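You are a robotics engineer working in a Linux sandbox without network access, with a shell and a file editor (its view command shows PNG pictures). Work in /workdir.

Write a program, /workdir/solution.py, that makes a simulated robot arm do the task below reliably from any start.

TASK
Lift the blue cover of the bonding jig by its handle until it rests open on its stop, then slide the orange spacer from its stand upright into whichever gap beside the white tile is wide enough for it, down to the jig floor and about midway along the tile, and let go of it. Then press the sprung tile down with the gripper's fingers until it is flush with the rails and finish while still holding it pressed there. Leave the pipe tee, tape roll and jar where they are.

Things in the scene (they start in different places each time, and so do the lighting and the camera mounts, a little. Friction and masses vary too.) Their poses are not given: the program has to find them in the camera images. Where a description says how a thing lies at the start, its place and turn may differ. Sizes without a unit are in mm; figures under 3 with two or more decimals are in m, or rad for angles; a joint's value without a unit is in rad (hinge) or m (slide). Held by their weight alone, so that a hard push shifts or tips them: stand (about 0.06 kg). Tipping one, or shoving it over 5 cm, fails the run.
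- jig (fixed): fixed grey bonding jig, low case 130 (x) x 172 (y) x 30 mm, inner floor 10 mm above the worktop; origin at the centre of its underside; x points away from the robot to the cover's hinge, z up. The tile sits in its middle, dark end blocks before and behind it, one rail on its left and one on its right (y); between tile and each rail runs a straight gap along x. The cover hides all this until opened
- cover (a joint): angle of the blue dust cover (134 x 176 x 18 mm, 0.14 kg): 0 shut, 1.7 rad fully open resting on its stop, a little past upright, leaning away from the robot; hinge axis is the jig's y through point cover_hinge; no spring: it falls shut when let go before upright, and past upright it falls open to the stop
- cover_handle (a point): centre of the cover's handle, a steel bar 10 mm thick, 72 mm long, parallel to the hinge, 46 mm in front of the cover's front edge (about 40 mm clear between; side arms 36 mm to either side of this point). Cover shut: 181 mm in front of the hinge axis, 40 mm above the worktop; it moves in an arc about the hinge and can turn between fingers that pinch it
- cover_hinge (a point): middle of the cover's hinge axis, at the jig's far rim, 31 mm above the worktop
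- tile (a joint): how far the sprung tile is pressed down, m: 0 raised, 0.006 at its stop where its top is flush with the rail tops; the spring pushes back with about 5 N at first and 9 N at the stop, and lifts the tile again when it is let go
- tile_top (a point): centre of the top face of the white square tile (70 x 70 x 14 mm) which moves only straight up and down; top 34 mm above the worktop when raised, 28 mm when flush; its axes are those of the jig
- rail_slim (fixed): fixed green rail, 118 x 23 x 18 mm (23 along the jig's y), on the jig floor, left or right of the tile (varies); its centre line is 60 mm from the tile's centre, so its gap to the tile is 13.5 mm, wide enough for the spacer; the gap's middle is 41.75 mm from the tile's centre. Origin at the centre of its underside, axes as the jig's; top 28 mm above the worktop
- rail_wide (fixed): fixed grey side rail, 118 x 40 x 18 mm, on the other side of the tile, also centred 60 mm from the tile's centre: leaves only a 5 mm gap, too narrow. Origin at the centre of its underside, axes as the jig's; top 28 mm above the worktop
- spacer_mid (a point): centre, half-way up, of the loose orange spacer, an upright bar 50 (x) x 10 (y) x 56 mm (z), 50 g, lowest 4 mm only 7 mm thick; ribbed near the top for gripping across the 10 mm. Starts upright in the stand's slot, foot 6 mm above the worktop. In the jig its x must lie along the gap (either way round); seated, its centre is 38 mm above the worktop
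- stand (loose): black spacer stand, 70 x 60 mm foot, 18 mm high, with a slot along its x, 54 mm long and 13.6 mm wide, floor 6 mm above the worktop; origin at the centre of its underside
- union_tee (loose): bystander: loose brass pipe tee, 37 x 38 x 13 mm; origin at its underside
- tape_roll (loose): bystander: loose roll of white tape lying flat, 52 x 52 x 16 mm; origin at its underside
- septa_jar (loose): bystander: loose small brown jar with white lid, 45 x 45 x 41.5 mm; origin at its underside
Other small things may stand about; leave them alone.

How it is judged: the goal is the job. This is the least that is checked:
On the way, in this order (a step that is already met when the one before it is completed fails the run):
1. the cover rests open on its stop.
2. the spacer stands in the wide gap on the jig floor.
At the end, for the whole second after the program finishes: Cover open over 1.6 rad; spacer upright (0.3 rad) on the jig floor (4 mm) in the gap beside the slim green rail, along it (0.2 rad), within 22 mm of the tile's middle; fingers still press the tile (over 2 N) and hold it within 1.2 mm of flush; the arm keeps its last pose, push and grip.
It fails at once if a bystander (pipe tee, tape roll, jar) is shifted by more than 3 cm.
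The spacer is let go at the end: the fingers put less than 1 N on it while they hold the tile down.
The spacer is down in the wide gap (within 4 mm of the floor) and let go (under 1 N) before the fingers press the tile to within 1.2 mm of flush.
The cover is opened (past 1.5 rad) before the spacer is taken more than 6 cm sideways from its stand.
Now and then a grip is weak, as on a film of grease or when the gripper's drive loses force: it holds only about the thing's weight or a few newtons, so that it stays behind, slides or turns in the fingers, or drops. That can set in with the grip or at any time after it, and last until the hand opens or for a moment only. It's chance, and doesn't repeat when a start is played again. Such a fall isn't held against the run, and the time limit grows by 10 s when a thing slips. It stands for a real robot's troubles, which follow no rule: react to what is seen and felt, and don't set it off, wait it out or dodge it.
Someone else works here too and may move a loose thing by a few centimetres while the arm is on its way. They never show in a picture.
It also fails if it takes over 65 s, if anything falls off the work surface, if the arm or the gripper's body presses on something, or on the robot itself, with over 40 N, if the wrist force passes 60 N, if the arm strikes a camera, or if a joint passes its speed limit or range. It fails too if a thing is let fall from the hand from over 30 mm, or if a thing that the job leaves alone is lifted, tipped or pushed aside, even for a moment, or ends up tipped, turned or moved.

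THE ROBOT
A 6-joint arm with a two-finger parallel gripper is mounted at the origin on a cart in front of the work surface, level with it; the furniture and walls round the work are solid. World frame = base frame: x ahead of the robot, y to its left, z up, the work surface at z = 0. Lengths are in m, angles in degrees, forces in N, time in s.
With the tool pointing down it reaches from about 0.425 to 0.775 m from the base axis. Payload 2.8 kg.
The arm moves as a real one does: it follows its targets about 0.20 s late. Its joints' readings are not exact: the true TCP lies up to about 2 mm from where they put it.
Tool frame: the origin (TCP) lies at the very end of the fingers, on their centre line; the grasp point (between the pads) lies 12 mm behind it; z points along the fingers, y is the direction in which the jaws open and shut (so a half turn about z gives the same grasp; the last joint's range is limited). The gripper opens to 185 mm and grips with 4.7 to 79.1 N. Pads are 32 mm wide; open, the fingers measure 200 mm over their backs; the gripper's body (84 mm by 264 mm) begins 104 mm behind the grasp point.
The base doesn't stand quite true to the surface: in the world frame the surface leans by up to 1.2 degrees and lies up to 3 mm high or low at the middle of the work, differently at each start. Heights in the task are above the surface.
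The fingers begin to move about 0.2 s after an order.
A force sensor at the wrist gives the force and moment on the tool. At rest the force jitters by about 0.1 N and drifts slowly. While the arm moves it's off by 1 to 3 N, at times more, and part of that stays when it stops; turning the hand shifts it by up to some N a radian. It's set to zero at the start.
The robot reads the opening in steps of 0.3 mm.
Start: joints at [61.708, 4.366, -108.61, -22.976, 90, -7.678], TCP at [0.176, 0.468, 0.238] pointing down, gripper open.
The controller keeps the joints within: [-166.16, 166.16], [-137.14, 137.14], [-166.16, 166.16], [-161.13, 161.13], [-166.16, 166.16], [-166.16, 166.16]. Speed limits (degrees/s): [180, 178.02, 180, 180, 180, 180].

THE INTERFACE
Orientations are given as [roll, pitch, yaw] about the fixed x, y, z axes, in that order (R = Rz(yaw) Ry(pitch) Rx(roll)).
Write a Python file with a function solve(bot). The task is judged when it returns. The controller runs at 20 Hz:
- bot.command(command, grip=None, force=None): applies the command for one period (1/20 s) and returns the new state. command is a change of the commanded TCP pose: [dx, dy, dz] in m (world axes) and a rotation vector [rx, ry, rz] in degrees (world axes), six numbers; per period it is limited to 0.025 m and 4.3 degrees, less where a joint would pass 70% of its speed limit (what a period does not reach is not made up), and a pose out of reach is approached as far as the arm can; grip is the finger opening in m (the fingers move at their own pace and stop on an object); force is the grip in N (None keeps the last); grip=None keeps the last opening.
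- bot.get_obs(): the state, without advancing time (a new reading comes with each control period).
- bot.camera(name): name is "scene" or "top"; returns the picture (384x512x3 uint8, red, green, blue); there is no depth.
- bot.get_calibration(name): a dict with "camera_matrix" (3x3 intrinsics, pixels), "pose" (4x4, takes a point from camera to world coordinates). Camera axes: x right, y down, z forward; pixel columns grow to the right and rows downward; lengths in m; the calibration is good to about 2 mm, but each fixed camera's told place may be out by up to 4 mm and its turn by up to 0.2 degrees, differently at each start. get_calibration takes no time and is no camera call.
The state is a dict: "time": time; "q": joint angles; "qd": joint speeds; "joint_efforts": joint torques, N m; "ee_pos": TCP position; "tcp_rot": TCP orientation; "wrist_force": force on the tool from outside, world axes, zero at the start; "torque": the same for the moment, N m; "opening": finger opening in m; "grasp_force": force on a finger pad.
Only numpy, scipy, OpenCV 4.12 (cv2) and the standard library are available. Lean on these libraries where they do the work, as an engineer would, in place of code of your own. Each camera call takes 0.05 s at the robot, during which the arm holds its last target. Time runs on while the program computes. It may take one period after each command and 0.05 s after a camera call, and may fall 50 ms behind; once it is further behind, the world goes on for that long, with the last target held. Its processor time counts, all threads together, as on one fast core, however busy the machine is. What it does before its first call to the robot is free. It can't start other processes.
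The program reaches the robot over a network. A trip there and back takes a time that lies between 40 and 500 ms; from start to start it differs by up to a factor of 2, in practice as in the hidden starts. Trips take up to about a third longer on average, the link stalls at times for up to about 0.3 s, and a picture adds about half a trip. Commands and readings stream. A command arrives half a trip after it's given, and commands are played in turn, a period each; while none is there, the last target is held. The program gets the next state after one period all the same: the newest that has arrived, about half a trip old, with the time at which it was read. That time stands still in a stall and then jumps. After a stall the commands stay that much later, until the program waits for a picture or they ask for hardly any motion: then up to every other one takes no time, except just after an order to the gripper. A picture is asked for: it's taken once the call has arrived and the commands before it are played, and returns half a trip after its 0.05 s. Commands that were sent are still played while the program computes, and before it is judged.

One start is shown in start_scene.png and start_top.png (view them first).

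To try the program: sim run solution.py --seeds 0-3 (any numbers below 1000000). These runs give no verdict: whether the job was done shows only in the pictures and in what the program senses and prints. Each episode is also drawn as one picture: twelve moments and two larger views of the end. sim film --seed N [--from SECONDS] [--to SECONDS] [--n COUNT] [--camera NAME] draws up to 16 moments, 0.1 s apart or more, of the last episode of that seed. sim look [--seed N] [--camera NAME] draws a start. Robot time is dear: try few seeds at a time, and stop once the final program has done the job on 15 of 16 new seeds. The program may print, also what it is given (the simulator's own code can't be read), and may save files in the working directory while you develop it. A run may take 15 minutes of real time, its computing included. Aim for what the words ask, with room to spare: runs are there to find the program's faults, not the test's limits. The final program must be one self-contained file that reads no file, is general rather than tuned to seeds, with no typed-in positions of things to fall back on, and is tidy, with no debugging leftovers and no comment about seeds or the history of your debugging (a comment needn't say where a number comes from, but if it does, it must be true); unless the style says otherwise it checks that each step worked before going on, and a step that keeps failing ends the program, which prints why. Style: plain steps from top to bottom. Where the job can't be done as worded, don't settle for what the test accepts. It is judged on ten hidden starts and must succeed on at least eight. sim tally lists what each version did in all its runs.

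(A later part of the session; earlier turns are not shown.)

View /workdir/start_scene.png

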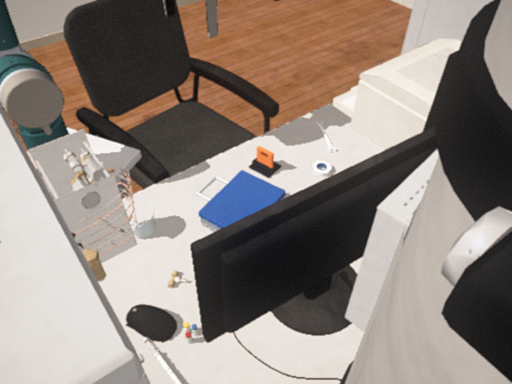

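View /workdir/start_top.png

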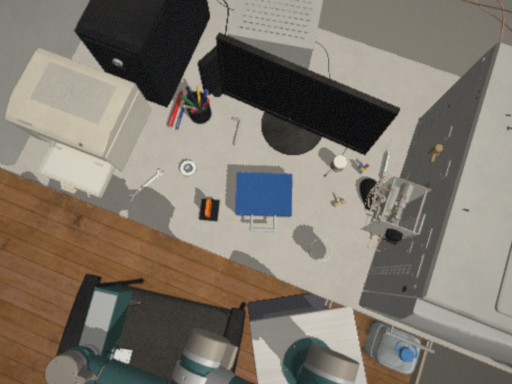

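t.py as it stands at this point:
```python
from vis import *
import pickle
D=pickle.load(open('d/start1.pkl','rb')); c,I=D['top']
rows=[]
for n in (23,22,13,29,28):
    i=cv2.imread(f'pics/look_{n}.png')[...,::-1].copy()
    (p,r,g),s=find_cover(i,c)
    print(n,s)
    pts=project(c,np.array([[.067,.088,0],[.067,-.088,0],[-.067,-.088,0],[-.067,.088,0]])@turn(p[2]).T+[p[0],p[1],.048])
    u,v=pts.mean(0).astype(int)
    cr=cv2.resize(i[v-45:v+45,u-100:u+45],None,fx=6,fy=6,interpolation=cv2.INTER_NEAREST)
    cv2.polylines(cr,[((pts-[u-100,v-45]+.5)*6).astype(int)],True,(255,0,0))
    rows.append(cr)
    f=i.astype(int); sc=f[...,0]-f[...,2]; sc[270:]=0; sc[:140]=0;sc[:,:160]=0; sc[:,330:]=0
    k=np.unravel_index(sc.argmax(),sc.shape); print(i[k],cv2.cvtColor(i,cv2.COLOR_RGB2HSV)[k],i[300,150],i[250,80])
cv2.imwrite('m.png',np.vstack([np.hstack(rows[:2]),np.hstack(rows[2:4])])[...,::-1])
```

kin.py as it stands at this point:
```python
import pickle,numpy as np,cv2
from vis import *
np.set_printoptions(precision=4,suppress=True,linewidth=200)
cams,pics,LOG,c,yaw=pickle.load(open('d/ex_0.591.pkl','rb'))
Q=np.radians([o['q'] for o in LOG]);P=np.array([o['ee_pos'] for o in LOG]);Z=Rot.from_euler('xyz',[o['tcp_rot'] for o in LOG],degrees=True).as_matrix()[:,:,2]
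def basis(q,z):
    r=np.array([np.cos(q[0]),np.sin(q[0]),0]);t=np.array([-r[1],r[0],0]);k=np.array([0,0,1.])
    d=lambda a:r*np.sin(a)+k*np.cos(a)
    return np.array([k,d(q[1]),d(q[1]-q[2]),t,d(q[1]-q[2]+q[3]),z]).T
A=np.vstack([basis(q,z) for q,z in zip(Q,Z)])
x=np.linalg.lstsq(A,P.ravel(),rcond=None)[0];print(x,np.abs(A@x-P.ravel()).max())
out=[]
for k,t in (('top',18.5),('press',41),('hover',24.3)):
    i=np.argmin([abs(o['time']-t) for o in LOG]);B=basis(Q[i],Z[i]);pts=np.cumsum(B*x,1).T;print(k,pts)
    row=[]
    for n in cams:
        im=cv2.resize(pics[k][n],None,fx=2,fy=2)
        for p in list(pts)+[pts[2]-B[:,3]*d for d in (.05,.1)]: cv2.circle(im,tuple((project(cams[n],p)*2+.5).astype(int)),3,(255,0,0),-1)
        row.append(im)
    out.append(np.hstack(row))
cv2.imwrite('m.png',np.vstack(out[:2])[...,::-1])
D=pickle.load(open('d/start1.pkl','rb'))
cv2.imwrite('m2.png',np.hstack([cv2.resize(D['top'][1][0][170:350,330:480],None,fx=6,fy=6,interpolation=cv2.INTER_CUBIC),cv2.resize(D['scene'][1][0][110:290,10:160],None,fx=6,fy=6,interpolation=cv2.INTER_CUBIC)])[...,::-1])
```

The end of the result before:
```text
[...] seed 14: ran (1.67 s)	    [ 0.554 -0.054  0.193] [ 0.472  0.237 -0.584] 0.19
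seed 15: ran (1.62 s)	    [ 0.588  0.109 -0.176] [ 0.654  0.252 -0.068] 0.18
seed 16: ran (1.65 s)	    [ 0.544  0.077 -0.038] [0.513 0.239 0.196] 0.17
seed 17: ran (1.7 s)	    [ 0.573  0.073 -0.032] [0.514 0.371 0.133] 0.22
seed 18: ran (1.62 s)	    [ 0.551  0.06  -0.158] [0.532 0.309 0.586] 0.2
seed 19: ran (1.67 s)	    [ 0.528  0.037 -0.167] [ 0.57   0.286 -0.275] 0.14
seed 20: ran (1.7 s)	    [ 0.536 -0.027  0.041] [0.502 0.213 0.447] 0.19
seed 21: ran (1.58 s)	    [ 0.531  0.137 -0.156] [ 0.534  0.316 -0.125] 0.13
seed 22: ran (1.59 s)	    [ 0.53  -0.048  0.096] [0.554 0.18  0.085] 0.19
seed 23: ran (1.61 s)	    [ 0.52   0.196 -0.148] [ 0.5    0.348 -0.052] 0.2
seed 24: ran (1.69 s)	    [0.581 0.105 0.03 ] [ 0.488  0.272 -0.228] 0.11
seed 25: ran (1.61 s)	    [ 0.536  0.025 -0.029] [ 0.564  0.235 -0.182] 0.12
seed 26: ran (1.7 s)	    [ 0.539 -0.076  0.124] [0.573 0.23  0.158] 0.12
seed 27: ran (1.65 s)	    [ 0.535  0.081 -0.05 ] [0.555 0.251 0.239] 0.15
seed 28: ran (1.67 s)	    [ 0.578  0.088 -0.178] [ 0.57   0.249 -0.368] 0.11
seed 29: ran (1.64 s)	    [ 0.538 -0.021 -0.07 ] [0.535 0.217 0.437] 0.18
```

```bash
cd /workdir; cat > t.py <<'E'
exec(open('e2.py').read())
import glob
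T=[]
for f in sorted(glob.glob('d/s_*')):
    D=pickle.load(open(f,'rb')); c,(im,)=D['top']; cs,(sc,)=D['scene']
    q=find_spacer(im,c)[0]
    u,v=project(cs,[q[0],q[1],.04]).round().astype(int)
    cr=sc[v-30:v+30,u-30:u+30]; h=cv2.cvtColor(cr,cv2.COLOR_RGB2HSV)
    m=cv2.inRange(h,(3,165,60),(22,255,255))
    print(h[32,30],cv2.cvtColor(sc,cv2.COLOR_RGB2HSV)[60,290],(m>0).sum())
    T.append(cv2.resize(np.hstack([cr,cv2.cvtColor(m,cv2.COLOR_GRAY2RGB)]),None,fx=4,fy=4,interpolation=cv2.INTER_NEAREST))
cv2.imwrite('m.png',np.vstack([np.hstack(T[i*4:i*4+4]) for i in range(6)])[...,::-1])
E
python t.py
```

View /workdir/m.png

```text
[  8 174 160] [ 11 127 187] 200
[  7 158 134] [ 10 136 159] 66
[ 10 197 146] [ 13 142 169] 219
[  8 137 166] [ 11 124 152] 0
[ 10 198 171] [ 11 134 179] 216
[ 10 201 176] [ 11 127 191] 254
[  9 156 163] [ 12 123 156] 31
[ 12 186 239] [ 13 125 165] 280
[  8 202 135] [ 12 152 158] 247
[  9 199 150] [ 11 118 182] 238
[  9 191 127] [ 11 135 180] 248
[ 10 202 148] [ 11 123 179] 264
[ 10 164 112] [ 12 131 171] 95
[  9 202 140] [ 12 144 154] 233
[ 10 201 151] [ 11 134 148] 248
[  8 165 162] [ 12 147 175] 96
[  9 146 157] [ 12 133 177] 23
[  9 162 203] [ 11 132 184] 27
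[  9 200 168] [ 11 145 187] 259
[  7 136 137] [ 13 140 160] 21
[ 10 203 103] [ 10 127 150] 209
[  9 162 123] [ 12 142 163] 149
[  9 203 136] [ 11 128 159] 261
[  9 198 126] [ 11 135 160] 229
```

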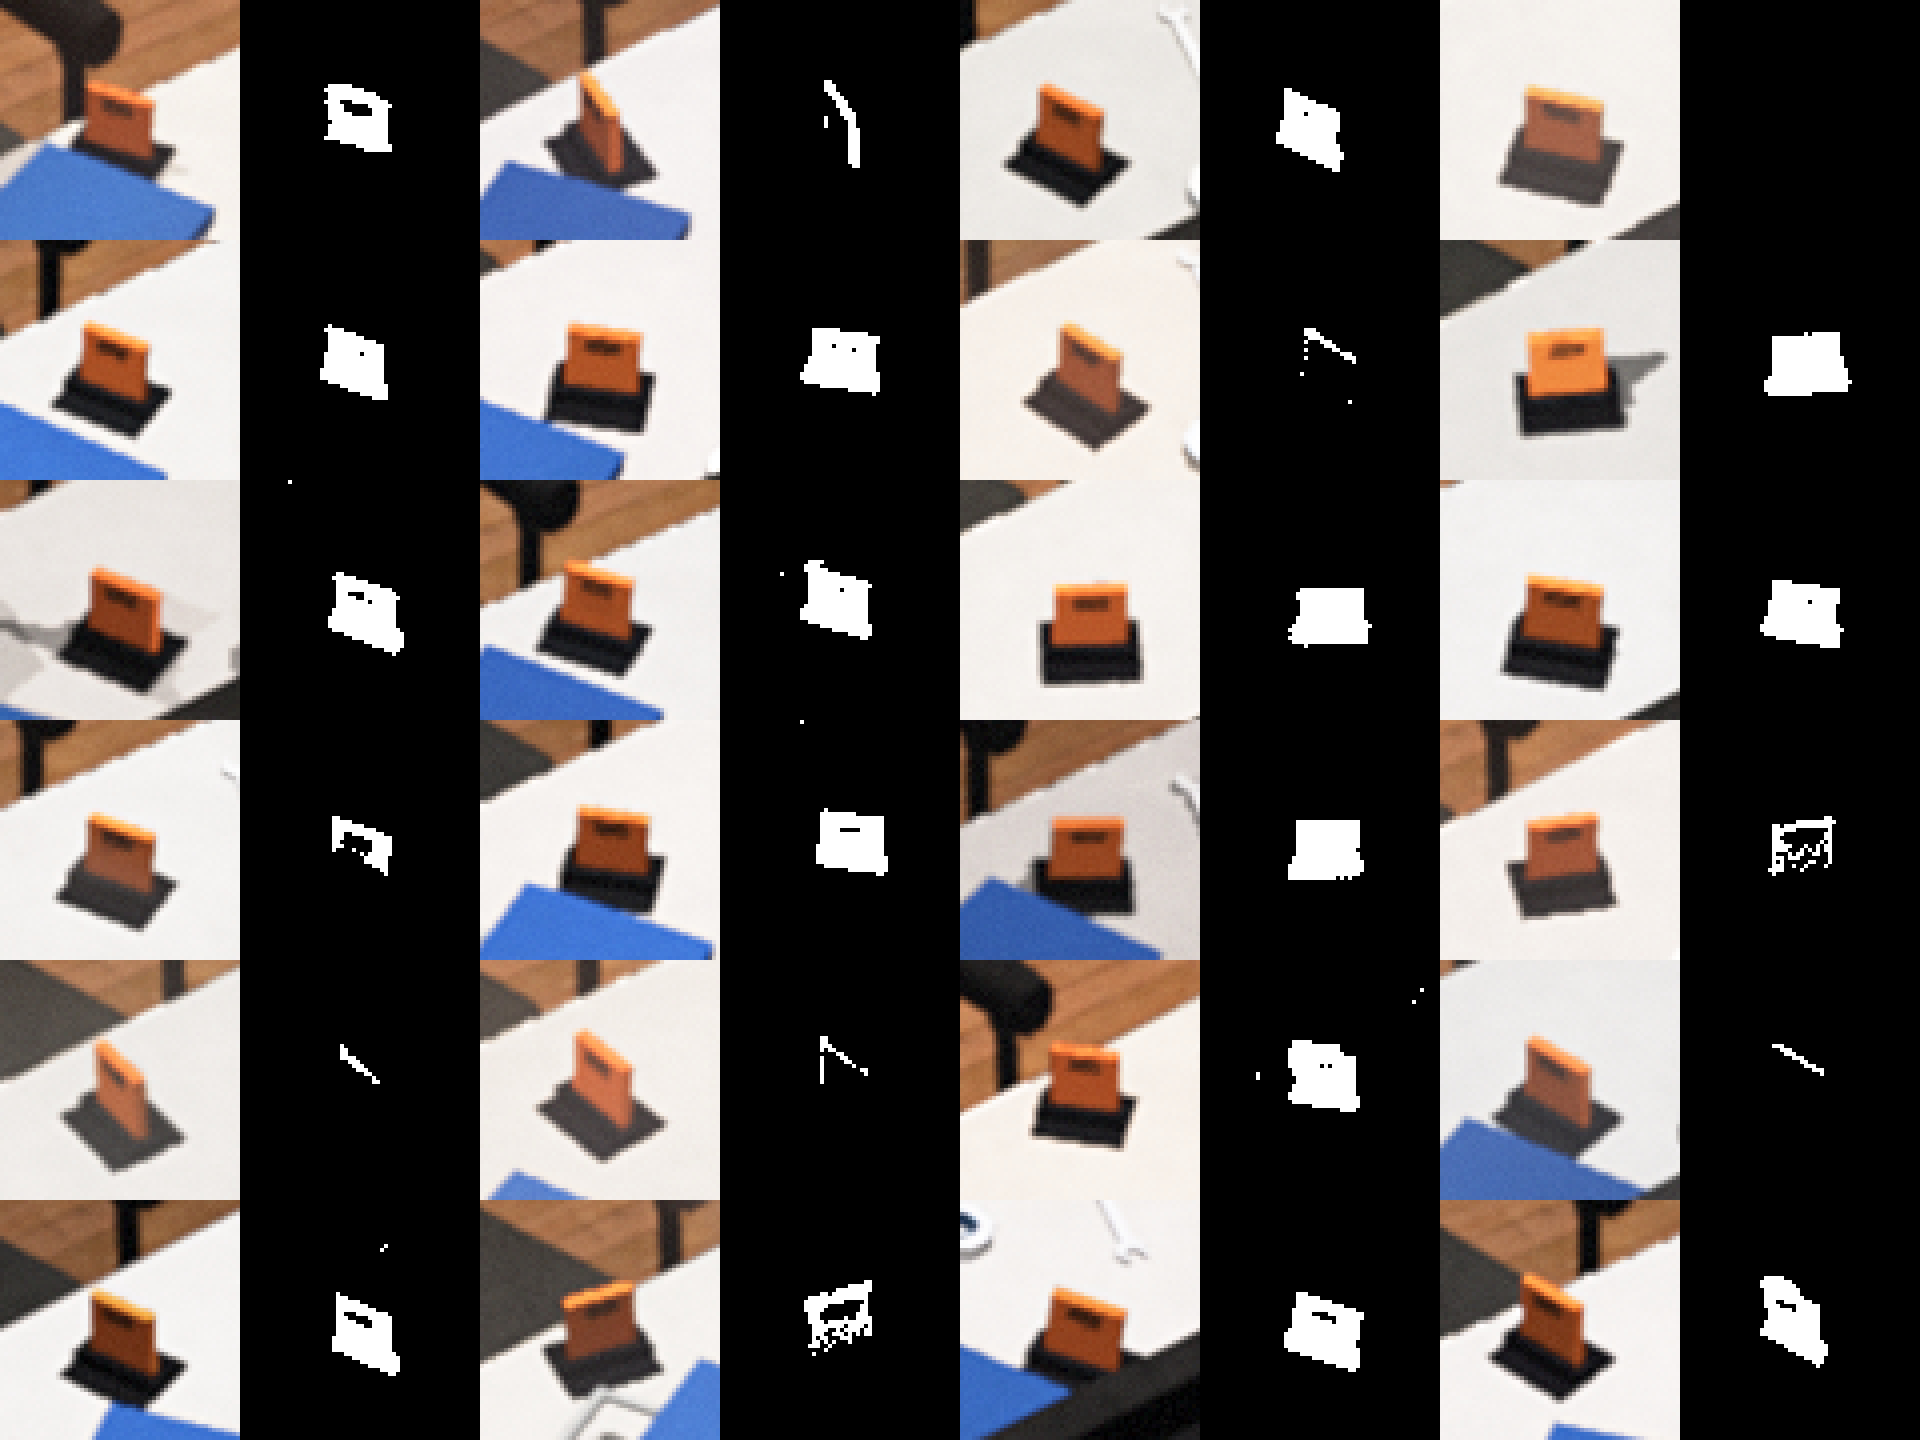

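```bash
cd /workdir; cat > solution.py <<'E'
"""Open the bonding jig, stand the spacer in the wide gap and hold the tile down.

The top camera finds the jig and the spacer.  Its calibration is too coarse for
the gap, so the fingers feel for the handle and the difference corrects every
later sighting.  Lengths are in m, angles in rad, forces in N.
"""
import cv2
import numpy as np
from scipy.optimize import least_squares, nnls
from scipy.spatial.transform import Rotation
from scipy.special import expit

PERIOD = 0.05
UP = np.array([0.0, 0.0, 1.0])
REACH = (0.38, 0.80)                      # ring round the base in which things are looked for

# The jig, in its own frame.
COVER_SIZE, COVER_TOP = (0.134, 0.176, 0.018), 0.048
HINGE = np.array([0.068, 0.0, 0.031])
HANDLE = HINGE + [-0.181, 0.0, 0.009]
BAR = 0.010                               # thickness of the handle
SIDE_PLAY = 0.0164                        # from the handle's middle until a pad feels a side arm
COVER_STOP = 1.7
RAIL_Y, RAIL_TOP, GAP_Y = 0.060, 0.028, 0.04175
TILE_TOP, TILE_TRAVEL = 0.034, 0.006

# The spacer: the part that shows above the stand, and its top in the stand and in the jig.
SPACER_SIZE = (0.050, 0.010, 0.044)
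TOP_IN_STAND, TOP_IN_JIG = 0.062, 0.066

# How the hand works.
HANDLE_DEPTH, SPACER_DEPTH = 0.018, 0.022  # how far the fingertips reach past bar and spacer top
CARRY_Z = 0.110                           # the gripper's body passes over the open cover
LIGHT_GRIP, FIRM_GRIP = 6.0, 20.0
PRESS_FORCE = 15.0
TRIES = 3


class StepFailed(Exception):
    pass


def turn(yaw):
    return Rotation.from_euler("z", yaw)


def hand(yaw, lean=0.0, spin=0.0):
    """Fingers pointing down, the wrist leant back from heading `yaw`, the jaws spun about the fingers."""
    return Rotation.from_euler("ZYZ", [yaw, -lean, spin]) * Rotation.from_euler("x", np.pi)


def ease(count):
    """Shares of the way, 0 to 1, with a soft start and stop."""
    return (1 - np.cos(np.linspace(0, np.pi, count + 1)[1:])) / 2


def swing(points, angle):
    """Where points of the shut cover lie, in the jig's frame, once it has opened by `angle`."""
    return HINGE + Rotation.from_euler("y", angle).apply(np.asarray(points) - HINGE)


class Jig:
    """The jig's pose.  `shift` takes a place as the top camera tells it to where the arm finds it."""

    def __init__(self, x, y, yaw):
        self.centre, self.yaw, self.shift = np.array([x, y, 0.0]), yaw, np.zeros(3)
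        self.x, self.y, _ = turn(yaw).as_matrix().T

    def seen(self, points):
        return self.centre + turn(self.yaw).apply(points)

    def at(self, points):
        return self.seen(points) + self.shift

    def local(self, points):
        return turn(-self.yaw).apply(points - self.centre - self.shift)


# ---------------------------------------------------------------- seeing

def project(cam, points):
    q = (np.asarray(points) - cam["pose"][:3, 3]) @ cam["pose"][:3, :3] @ cam["camera_matrix"].T
    return q[..., :2] / q[..., 2:]


def unproject(cam, pixels, z):
    """Where the rays through the pixels meet height z."""
    rays = np.insert(np.asarray(pixels, float), 2, 1.0, axis=-1)
    rays = rays @ np.linalg.inv(cam["camera_matrix"]).T @ cam["pose"][:3, :3].T
    eye = cam["pose"][:3, 3]
    return eye + rays * (z - eye[2]) / rays[..., 2:]


def colours_at(image, cam, points):
    u, v = np.rint(project(cam, points)).astype(int).T
    return image[np.clip(v, 0, image.shape[0] - 1), np.clip(u, 0, image.shape[1] - 1)].astype(float)


def red_over_blue(image):
    return image[..., 0].astype(np.float32) - image[..., 2]


def strongest_blob(mask, weight, cam, z):
    """The (x, y) points, at height z, of the blob within reach that has the most weight; or None."""
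    count, labels, _, centres = cv2.connectedComponentsWithStats(mask.astype(np.uint8))
    radius = np.linalg.norm(unproject(cam, centres, z)[:, :2], axis=1)
    total = np.bincount(labels.ravel(), (weight * mask).ravel(), count)
    total *= (REACH[0] < radius) & (radius < REACH[1])
    if total.max() <= 0:
        return None
    return unproject(cam, np.argwhere(labels == total.argmax())[:, ::-1], z)[:, :2]


def outline(points):
    """Centre, heading of the long side, length and width of the evenly filled rectangle of these points."""
    spread, axes = np.linalg.eigh(np.cov(points.T))
    width, length = np.sqrt(12 * np.abs(spread))
    return points.mean(axis=0), np.arctan2(axes[1, 1], axes[0, 1]), length, width


def facing_away(yaw):
    """Of a heading and its half turn, the one that points away from the robot."""
    return (yaw + np.pi / 2) % np.pi - np.pi / 2


def fit_box(score, cam, size, top, guess):
    """Fit (x, y, yaw) of an upright box to a colour score, with a free brightness for each face."""
    half = np.array(size) / 2

    def visible_faces(pose):
        axes, centre = turn(pose[2]).as_matrix().T, np.array([pose[0], pose[1], top - half[2]])
        for k in range(3):
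            out = axes[k] * half[k] * np.sign(axes[k] @ (cam["pose"][:3, 3] - centre))
            u, v = axes[k - 1] * half[k - 1], axes[k - 2] * half[k - 2]
            yield project(cam, centre + out + np.array([u + v, u - v, -u - v, v - u]))

    corners = np.vstack(list(visible_faces(guess))).astype(int)
    low = np.maximum(corners.min(axis=0) - 4, 0)
    high = np.minimum(corners.max(axis=0) + 6, score.shape[::-1])
    pixels = np.mgrid[low[0]:high[0], low[1]:high[1]].reshape(2, -1).T
    observed = score[pixels[:, 1], pixels[:, 0]].astype(float)

    def coverage(face):
        share = 1.0
        for k in (0, 1):
            edge = face[k + 1] - face[k]
            normal = np.array([-edge[1], edge[0]]) / np.linalg.norm(edge)
            near, far = sorted((face[k] @ normal, face[k + 2] @ normal))
            across = pixels @ normal
            share = share * (expit((across - near) / 0.36) - expit((across - far) / 0.36))
        return share

    def misfit(pose):
        background = np.ones(len(pixels))
        parts = np.column_stack([background, -background] + [coverage(f) for f in visible_faces(pose)])
        return parts @ nnls(parts, observed)[0] - observed

    return least_squares(misfit, guess, x_scale=[1e-3, 1e-3, 1e-2], max_nfev=15, xtol=1e-4, ftol=1e-3).x


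def find_jig(image, cam):
    """The jig, from its shut blue cover; or None."""
    blue = -red_over_blue(image)
    points = strongest_blob(blue > 30, blue, cam, COVER_TOP)
    if points is None or len(points) < 100:
        return None
    centre, heading, length, width = outline(points)
    if abs(length - COVER_SIZE[1]) > 0.02 or abs(width - COVER_SIZE[0]) > 0.02:
        return None
    return Jig(*fit_box(blue, cam, COVER_SIZE, COVER_TOP, [*centre, facing_away(heading + np.pi / 2)]))


def open_gap_side(image, cam, jig):
    """+1 or -1, the side of the green rail, if the cover is seen standing open; else None."""
    lid = [[x, y, COVER_TOP] for x in (-0.04, -0.01, 0.02) for y in (-0.06, -0.02, 0.02, 0.06)]
    red, _, blue = colours_at(image, cam, jig.seen(swing(lid, COVER_STOP))).T
    if np.mean(blue > 1.2 * red + 5) < 0.7:
        return None
    for side in (1, -1):
        rail = [[x, side * RAIL_Y, RAIL_TOP] for x in np.linspace(-0.05, 0.05, 11)]
        red, green, blue = colours_at(image, cam, jig.seen(rail)).T
        if np.mean(green > 1.15 * np.maximum(red, blue) + 3) > 0.3:
            return side
    return None


def find_spacer(image, cam, jig):
    """The middle of the upright spacer's top, in the arm's frame, and its yaw."""
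    orange = red_over_blue(image)
    spot = cv2.morphologyEx(orange, cv2.MORPH_TOPHAT, np.ones((25, 25), np.uint8))
    mask = (cv2.inRange(cv2.cvtColor(image, cv2.COLOR_RGB2HSV), (4, 120, 70), (24, 255, 255)) > 0) & (spot > 50)
    points = strongest_blob(mask, spot ** 3, cam, TOP_IN_STAND)
    if points is None or len(points) < 15:
        raise StepFailed("the spacer is not to be seen")
    centre, heading, length, width = outline(points)
    if width > 0.032 or length < 0.035:
        raise StepFailed("the spacer does not stand upright, so it cannot be gripped across its thickness")
    in_jig = np.all(np.abs(jig.local(np.r_[centre, 0] + jig.shift)[:2]) < np.array(COVER_SIZE[:2]) / 2)
    top = TOP_IN_JIG if in_jig else TOP_IN_STAND
    x, y, yaw = fit_box(orange, cam, SPACER_SIZE, top, [*centre, heading])
    return np.array([x, y, top]) + jig.shift, facing_away(yaw)


def has_moved(before, after, cam, point):
    """Whether the orange thing at `point` has changed its place between two pictures."""
    u, v = np.rint(project(cam, point)).astype(int)
    half, search = 14, 24

    def redness(image, radius):
        patch = cv2.getRectSubPix(image, (2 * radius + 1, 2 * radius + 1), (float(u), float(v)))
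        return red_over_blue(patch) / (patch.sum(axis=2, dtype=np.float32) + 60)

    match = cv2.matchTemplate(redness(after, half + search), redness(before, half), cv2.TM_CCOEFF_NORMED)
    return np.linalg.norm(np.subtract(cv2.minMaxLoc(match)[3], search)) > 1.5


# ---------------------------------------------------------------- moving

class Arm:
    """Keeps the commanded pose and the newest reading."""

    def __init__(self, bot):
        self.bot, self.state = bot, bot.get_obs()
        self.target = self.position
        self.rotation = Rotation.from_euler("xyz", self.state["tcp_rot"], degrees=True)

    @property
    def position(self):
        return np.array(self.state["ee_pos"])

    @property
    def force(self):
        return np.array(self.state["wrist_force"])

    @property
    def opening(self):
        return self.state["opening"]

    def step(self, target=None, rotation=None, **fingers):
        target = self.target if target is None else target
        rotation = self.rotation if rotation is None else rotation
        change = np.r_[target - self.target, (rotation * self.rotation.inv()).as_rotvec(degrees=True)]
        self.state = self.bot.command(change, **fingers)
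        self.target, self.rotation = target, rotation

    def wait(self, seconds):
        """Hold still until the readings are this much newer."""
        end = self.state["time"] + seconds - PERIOD / 2
        while self.state["time"] < end:
            self.step()

    def move(self, target, rotation=None, speed=0.4, **fingers):
        start, first = self.target, self.rotation
        twist = np.zeros(3) if rotation is None else (rotation * first.inv()).as_rotvec()
        distance = np.linalg.norm(target - start)
        seconds = max(np.pi / 2 * distance / speed, np.pi / 2 * np.linalg.norm(twist) / 1.35,
                      2 * np.sqrt(distance), 2 * PERIOD)
        for share in ease(int(np.ceil(seconds / PERIOD))):
            self.step(start + share * (target - start), Rotation.from_rotvec(share * twist) * first, **fingers)
            fingers = {}

    def settle(self):
        """Wait for the arm to catch up with its target."""
        self.wait(0.25)
        for _ in range(30):
            if np.linalg.norm(self.position - self.target) < 0.003 and np.abs(self.state["qd"]).max() < 1.2:
                return
            self.step()
        if np.linalg.norm(self.position - self.target) > 0.008:
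            raise StepFailed("the arm is held up on its way")

    def grip(self, opening, force=None):
        """Order the fingers and wait until they have stopped."""
        self.step(grip=opening, force=force)
        start, began = self.opening, self.state["time"]
        while self.state["time"] < began + 2.0:
            last = self.opening
            self.wait(0.1)
            under_way = abs(self.opening - start) > 0.001 or self.state["time"] > began + 0.9
            if under_way and abs(self.opening - last) < 0.0005:
                return

    def holds(self, thickness):
        return abs(self.opening - thickness) < 0.004

    def touch(self, direction, distance, speed, threshold=3.0, rest=None):
        """Creep until something pushes back, and return the TCP's place then; None after `distance`.

        The target never runs more than a few mm ahead of the arm, which bounds
        the force however late the readings come.
        """
        rest = self.force if rest is None else rest
        end = self.target @ direction + distance
        give_up = self.state["time"] + 3 * distance / speed + 2.0
        lead = 0.0015 + 0.2 * speed
        while self.state["time"] < give_up and self.position @ direction < end - 0.001:
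            room = min(end, self.position @ direction + lead) - self.target @ direction
            self.step(self.target + direction * np.clip(room, 0.0, speed * PERIOD))
            if (rest - self.force) @ direction > threshold:
                return self.position
        return None

    def back_off(self, contact, direction, gap):
        """Put the target `gap` short of a contact that was met moving in `direction`."""
        self.step(self.target + direction * ((contact - self.target) @ direction - gap))


# ---------------------------------------------------------------- the steps

def stand_aside(arm, spacer, yaw):
    """Wait to the left of the spacer, where the arm hides neither it nor the jig from the cameras."""
    bearing = np.arctan2(spacer[1], spacer[0]) + 0.42
    arm.move(np.array([0.5 * np.cos(bearing), 0.5 * np.sin(bearing), 0.16]), hand(yaw))
    arm.wait(0.2)


def grip_handle(arm, jig):
    """Pinch the handle, and correct the jig's place by where the fingers find it."""
    grasp = HANDLE - HANDLE_DEPTH * UP
    arm.move(jig.at(grasp + [0, 0.003, 0.07]), hand(jig.yaw, spin=np.pi / 2), grip=0.04, force=LIGHT_GRIP)
    arm.move(jig.at(grasp + [0, 0.003, 0]), speed=0.15)
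    arm.settle()

    side_arm = arm.touch(jig.y, 0.03, speed=0.015)
    if side_arm is None:
        raise StepFailed("the fingers did not find the handle's side arm")
    jig.shift = jig.shift + jig.y * (jig.local(side_arm)[1] - SIDE_PLAY)
    arm.move(jig.at(grasp))
    arm.settle()

    # Off centre, the fingers stop early with one of them on the bar; the wrist force tells which.
    rest = arm.force
    arm.grip(0.0, LIGHT_GRIP)
    if arm.opening < BAR / 2:
        raise StepFailed("the fingers closed without meeting the handle")
    off_centre = np.sign((arm.force - rest) @ jig.x) * (arm.opening - BAR) / 2
    jig.shift = jig.shift + jig.x * (jig.local(arm.position)[0] + off_centre - HANDLE[0])
    arm.move(jig.at(grasp))
    return rest


def swing_cover_open(arm, jig, rest):
    """Lead the handle along its arc to the stop and let go; break off if it slips out."""
    give = 0.0
    for angle in (COVER_STOP - 0.03) * ease(70):
        bar = swing(HANDLE, angle)
        outward = turn(jig.yaw).apply(bar - HINGE) / np.linalg.norm(bar - HINGE)
        # Yield to any pull along the cover: the true hinge lies a little off, and the bar rolls on the pads.
        pull = (arm.force - rest) @ outward
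        give += np.clip(2e-5 * (pull - np.clip(pull, -2.0, 2.0)), -3e-4, 3e-4)
        # Leaning back as the handle advances keeps the gripper's long body from passing behind the jig.
        rotation = hand(jig.yaw, 0.55 * (1 - np.cos(angle)), np.pi / 2)
        arm.step(jig.at(bar) + give * outward + rotation.apply(HANDLE_DEPTH * UP), rotation)
        if arm.opening < BAR / 2:
            print("the handle slipped out of the fingers")
            break
    arm.wait(0.2)
    arm.grip(0.045)
    arm.move(arm.target - arm.rotation.apply(0.05 * UP) + 0.01 * UP)


def lean_clear_of_cover(jig, grasp, yaw):
    """The least backward lean that keeps the gripper's body off the open cover when gripping at `grasp`."""
    edge = [[-COVER_SIZE[0] / 2, y, z] for y in np.linspace(-0.088, 0.088, 12) for z in (0.030, COVER_TOP)]
    handle = [[x, y, HANDLE[2]] for x in (HANDLE[0] - 0.005, -0.09) for y in np.linspace(-0.04, 0.04, 5)]
    cover = jig.at(swing(edge + handle, COVER_STOP))

    def clearance(lean):
        x, y, z = hand(yaw, lean).inv().apply(cover - grasp).T
        return min(np.max([np.abs(x) - 0.042, np.abs(y) - 0.132, z + 0.116], axis=0).min(), 0.015)

    return max((0.07, 0.17, 0.27, 0.37, 0.47), key=clearance)


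def take_spacer(arm, jig, spacer, yaw):
    """Grip the spacer and lift it.  Returns the hand's lean, or None if it has to be looked for again."""
    grasp = spacer - SPACER_DEPTH * UP
    lean = lean_clear_of_cover(jig, grasp, yaw)
    above = np.r_[grasp[:2], CARRY_Z]
    scene = arm.bot.get_calibration("scene")
    before = arm.bot.camera("scene")
    arm.move(above, hand(yaw, lean), grip=0.05)
    arm.move(spacer + 0.02 * UP)
    arm.settle()
    if has_moved(before, arm.bot.camera("scene"), scene, grasp):
        print("the spacer has been moved")
        arm.move(above)
        return None

    if arm.touch(-UP, arm.target[2] - grasp[2], speed=0.03, threshold=4.0) is not None:
        print("the fingers met something on the way down to the spacer")
        arm.move(above)
        return None
    arm.grip(0.0, FIRM_GRIP)
    if not arm.holds(SPACER_SIZE[1]):
        print("the fingers did not close on the spacer")
        arm.grip(0.05)
        arm.move(above)
        return None
    arm.move(above, speed=0.12)
    arm.wait(0.2)
    if not arm.holds(SPACER_SIZE[1]):
        print("the spacer stayed behind")
        return None
    return lean


def seat_spacer(arm, jig, side, lean):
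    """Carry the spacer over the gap, lower it onto the floor, let go and rise."""
    seat = jig.at([0.0, side * GAP_Y, TOP_IN_JIG - SPACER_DEPTH])
    above = np.r_[seat[:2], CARRY_Z]
    x, y, _ = jig.local(arm.target)
    if x > 0.03:                          # come round the front of the open cover
        arm.move(jig.at([0.0, y, CARRY_Z]))
    arm.move(above, hand(jig.yaw, lean), speed=0.25)
    arm.move(seat + 0.046 * UP, force=1.5 * LIGHT_GRIP)
    arm.settle()
    if not arm.holds(SPACER_SIZE[1]):
        print("the spacer slipped out of the fingers")
        arm.move(above)
        return

    # The search ends short of the tile, as a weak grip slides without ever feeling the floor.
    floor = arm.touch(-UP, 0.046 + 0.008, speed=0.018)
    if floor is not None:
        arm.back_off(floor, -UP, 0.0005)
        arm.wait(0.2)
    arm.grip(0.03)
    arm.move(above, speed=0.2)


def is_seated(jig, side, spacer, yaw):
    x, y, _ = jig.local(spacer)
    return abs(x) < 0.015 and abs(y - side * GAP_Y) < 0.007 and abs(facing_away(yaw - jig.yaw)) < 0.15


def press_tile(arm, jig):
    """Press the tile onto its stop with the shut fingers and stay there."""
    arm.move(jig.at([0.0, 0.0, CARRY_Z]), hand(jig.yaw, 0.07), grip=0.0, force=FIRM_GRIP)
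    arm.move(jig.at([0.0, 0.0, TILE_TOP + 0.014]), speed=0.15)
    arm.settle()
    rest = arm.force
    top = arm.touch(-UP, 0.026, speed=0.012, threshold=2.5)
    if top is None:
        raise StepFailed("the fingers did not find the tile")
    if arm.touch(-UP, 2 * TILE_TRAVEL, speed=0.004, threshold=PRESS_FORCE - 3, rest=rest) is None:
        raise StepFailed("the tile did not reach its stop")
    for _ in range(8):
        arm.wait(0.4)
        excess = (arm.force - rest)[2] - PRESS_FORCE
        if abs(excess) < 2.5:
            break
        arm.step(arm.target + UP * np.clip(6e-5 * excess, -0.0005, 0.001))
    travel, push = top[2] - arm.position[2], (arm.force - rest)[2]
    if travel < TILE_TRAVEL - 0.0012 or push < PRESS_FORCE - 4:
        raise StepFailed(f"the tile went down only {1000 * travel:.1f} mm under {push:.1f} N")
    print(f"done: the tile is held {1000 * travel:.1f} mm down with {push:.1f} N")


def do_job(bot):
    arm, cam = Arm(bot), bot.get_calibration("top")

    # 1. Find the jig and the spacer.
    for _ in range(TRIES):
        image = bot.camera("top")
        jig = find_jig(image, cam)
        if jig is not None:
            break
    else:
        raise StepFailed("the blue cover is not to be seen")
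    spacer, yaw = find_spacer(image, cam, jig)
    stand, stand_yaw = spacer, yaw

    # 2. Open the cover, and see which gap is the wide one.
    for _ in range(TRIES):
        rest = grip_handle(arm, jig)
        swing_cover_open(arm, jig, rest)
        stand_aside(arm, stand, stand_yaw)
        image = bot.camera("top")
        side = open_gap_side(image, cam, jig)
        if side is not None:
            break
        print("the cover is not open")
    else:
        raise StepFailed("the cover would not stay open")

    # 3. Move the spacer from wherever it stands into that gap.
    spacer, yaw = find_spacer(image, cam, jig)
    for _ in range(TRIES + 1):
        lean = take_spacer(arm, jig, spacer, yaw)
        if lean is not None:
            seat_spacer(arm, jig, side, lean)
        stand_aside(arm, stand, stand_yaw)
        spacer, yaw = find_spacer(bot.camera("top"), cam, jig)
        if is_seated(jig, side, spacer, yaw):
            break
    else:
        raise StepFailed("the spacer could not be seated in the gap")

    # 4. Press the tile and keep it down.
    press_tile(arm, jig)


def solve(bot):
    try:
        do_job(bot)
    except StepFailed as why:
        print("stopped:", why)
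E
cat > harness.py <<'E'

# ======== dev harness
import pickle as _pk, sys as _sys
class _Bot:
    def __init__(s,b): s.b=b; s.log=[]; s.pics=[]; s.cmd=np.array(b.get_obs()['ee_pos'])
    def get_obs(s): return s.b.get_obs()
    def get_calibration(s,n): return s.b.get_calibration(n)
    def camera(s,n):
        im=s.b.camera(n); s.pics.append((s.b.get_obs()['time'],n,im)); return im
    def command(s,c,grip=None,force=None):
        f=_sys._getframe(2); names=[]
        while f and f.f_code.co_name!='solve' and len(names)<4: names.append(f.f_code.co_name); f=f.f_back
        o=s.b.command(c,grip=grip,force=force); s.cmd=s.cmd+c[:3]
        s.log.append(dict(o,cmd=s.cmd,tag='/'.join(n for n in names[::-1] if n!='do_job'))); return o
_solve=solve; _fs=find_spacer; _fj=find_jig; _G={}; _tk=take_spacer
def find_jig(*a):
    _G['jig']=j=_fj(*a); print('jig',j.centre.round(3),round(j.yaw,3)); return j
def find_spacer(i,c,j):
    r=_fs(i,c,j); print('spacer(mm, jig frame, cam)',(j.local(r[0])*1e3).round(1),round(r[1]-j.yaw,3)); return r
def solve(bot):
    b=_Bot(bot)
    try: _solve(b)
    finally:
        j=_G['jig']; out=[]; cur=None
        for o in b.log:
            t=o['tag'].split('/')[0]
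            if t!=cur: out.append([t,o['time'],0]); cur=t
            out[-1][2]=max(out[-1][2],np.linalg.norm(o['wrist_force']))
        print('shift',(j.shift*1e3).round(1),' '.join(f'{t[:7]}@{a:.1f}:{f:.0f}N' for t,a,f in out))
        _pk.dump(({n:bot.get_calibration(n) for n in('top','scene')},b.pics,b.log,j.centre+j.shift,j.yaw),open(f'd/r_{j.centre[0]:.3f}_{j.centre[1]:.3f}.pkl','wb'))
E
cat > t.py <<'E'
from solution import *
import glob,pickle,time
for f in sorted(glob.glob('d/s_*')):
    D=pickle.load(open(f,'rb')); c,(im,)=D['top']; t=time.time()
    j=find_jig(im,c); s=find_spacer(im,c,j); print(f,j.centre.round(4),round(j.yaw,3),s[0].round(3),round(s[1],3),open_gap_side(im,c,j),lean_clear_of_cover(j,s[0]-.022*UP,s[1]),round(time.time()-t,2))
cams,pics,*_=pickle.load(open('d/ex_0.591.pkl','rb')); j=find_jig(pics['start']['top'],cams['top'])
print(open_gap_side(pics['look']['top'],cams['top'],j), has_moved(pics['look']['scene'],pics['hover']['scene'],cams['scene'],[.514,.289,.04]),has_moved(pics['look']['scene'],np.roll(pics['hover']['scene'],3,0),cams['scene'],[.514,.289,.04]))
E
python t.py
```

```text
d/s_0.5197_0.1957.pkl [0.5197 0.1957 0.    ] -0.148 [0.5   0.348 0.062] -0.056 None 0.07 0.08
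d/s_0.5270_0.1253.pkl [0.527  0.1253 0.    ] -0.025 [0.502 0.286 0.062] -0.737 None 0.07 0.05
d/s_0.5279_0.0368.pkl [0.5279 0.0368 0.    ] -0.167 [0.57  0.286 0.062] -0.278 None 0.07 0.05
d/s_0.5303_-0.0480.pkl [ 0.5302 -0.048   0.    ] 0.096 [0.554 0.18  0.062] 0.083 None 0.17 0.06
d/s_0.5311_0.1371.pkl [0.5311 0.1371 0.    ] -0.156 [0.534 0.316 0.062] -0.128 None 0.07 0.05
d/s_0.5349_0.0814.pkl [0.5349 0.0814 0.    ] -0.05 [0.555 0.251 0.062] 0.236 None 0.27 0.06
d/s_0.5352_0.0310.pkl [0.5352 0.031  0.    ] 0.155 [0.564 0.291 0.062] -0.391 None 0.07 0.07
d/s_0.5362_-0.0267.pkl [ 0.5362 -0.0267  0.    ] 0.041 [0.502 0.213 0.062] 0.449 None 0.07 0.06
d/s_0.5363_0.0252.pkl [0.5363 0.0252 0.    ] -0.029 [0.564 0.235 0.062] -0.185 None 0.07 0.05
d/s_0.5373_0.1640.pkl [0.5373 0.164  0.    ] -0.081 [0.524 0.347 0.062] 0.013 None 0.07 0.06
d/s_0.5384_-0.0208.pkl [ 0.5384 -0.0208  0.    ] -0.07 [0.535 0.217 0.062] 0.437 None 0.07 0.06
d/s_0.5389_-0.0763.pkl [ 0.5389 -0.0763  0.    ] 0.124 [0.573 0.23  0.062] 0.155 None 0.07 0.06
d/s_0.5437_0.0162.pkl [0.5437 0.0162 0.    ] -0.117 [0.554 0.312 0.062] -0.078 None 0.07 0.06
d/s_0.5437_0.0774.pkl [0.5437 0.0774 0.    ] -0.038 [0.513 0.239 0.062] 0.193 None 0.07 0.06
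d/s_0.5465_0.1711.pkl [0.5465 0.1711 0.    ] -0.181 [0.543 0.334 0.062] 0.425 None 0.17 0.07
d/s_0.5511_0.0603.pkl [0.5511 0.0603 0.    ] -0.158 [0.532 0.309 0.062] 0.584 None 0.07 0.06
d/s_0.5536_-0.0541.pkl [ 0.5536 -0.0541  0.    ] 0.193 [0.472 0.237 0.062] -0.589 None 0.07 0.08
d/s_0.5540_0.0452.pkl [0.554  0.0452 0.    ] -0.131 [0.514 0.255 0.062] -0.48 None 0.07 0.07
d/s_0.5726_0.0728.pkl [0.5726 0.0728 0.    ] -0.032 [0.514 0.371 0.062] 0.131 None 0.07 0.06
d/s_0.5785_0.0877.pkl [0.5785 0.0877 0.    ] -0.178 [0.571 0.249 0.062] -0.372 None 0.07 0.07
d/s_0.5810_0.1053.pkl [0.581  0.1053 0.    ] 0.03 [0.488 0.272 0.062] -0.231 None 0.07 0.06
d/s_0.5832_0.1418.pkl [0.5832 0.1418 0.    ] -0.095 [0.443 0.259 0.062] 0.79 None 0.07 0.08
d/s_0.5885_0.1089.pkl [0.5885 0.1089 0.    ] -0.176 [0.654 0.252 0.062] -0.071 None 0.27 0.07
d/s_0.5997_0.1044.pkl [0.5997 0.1044 0.    ] 0.152 [0.475 0.285 0.062] -0.291 None 0.07 0.05
1 False True
```

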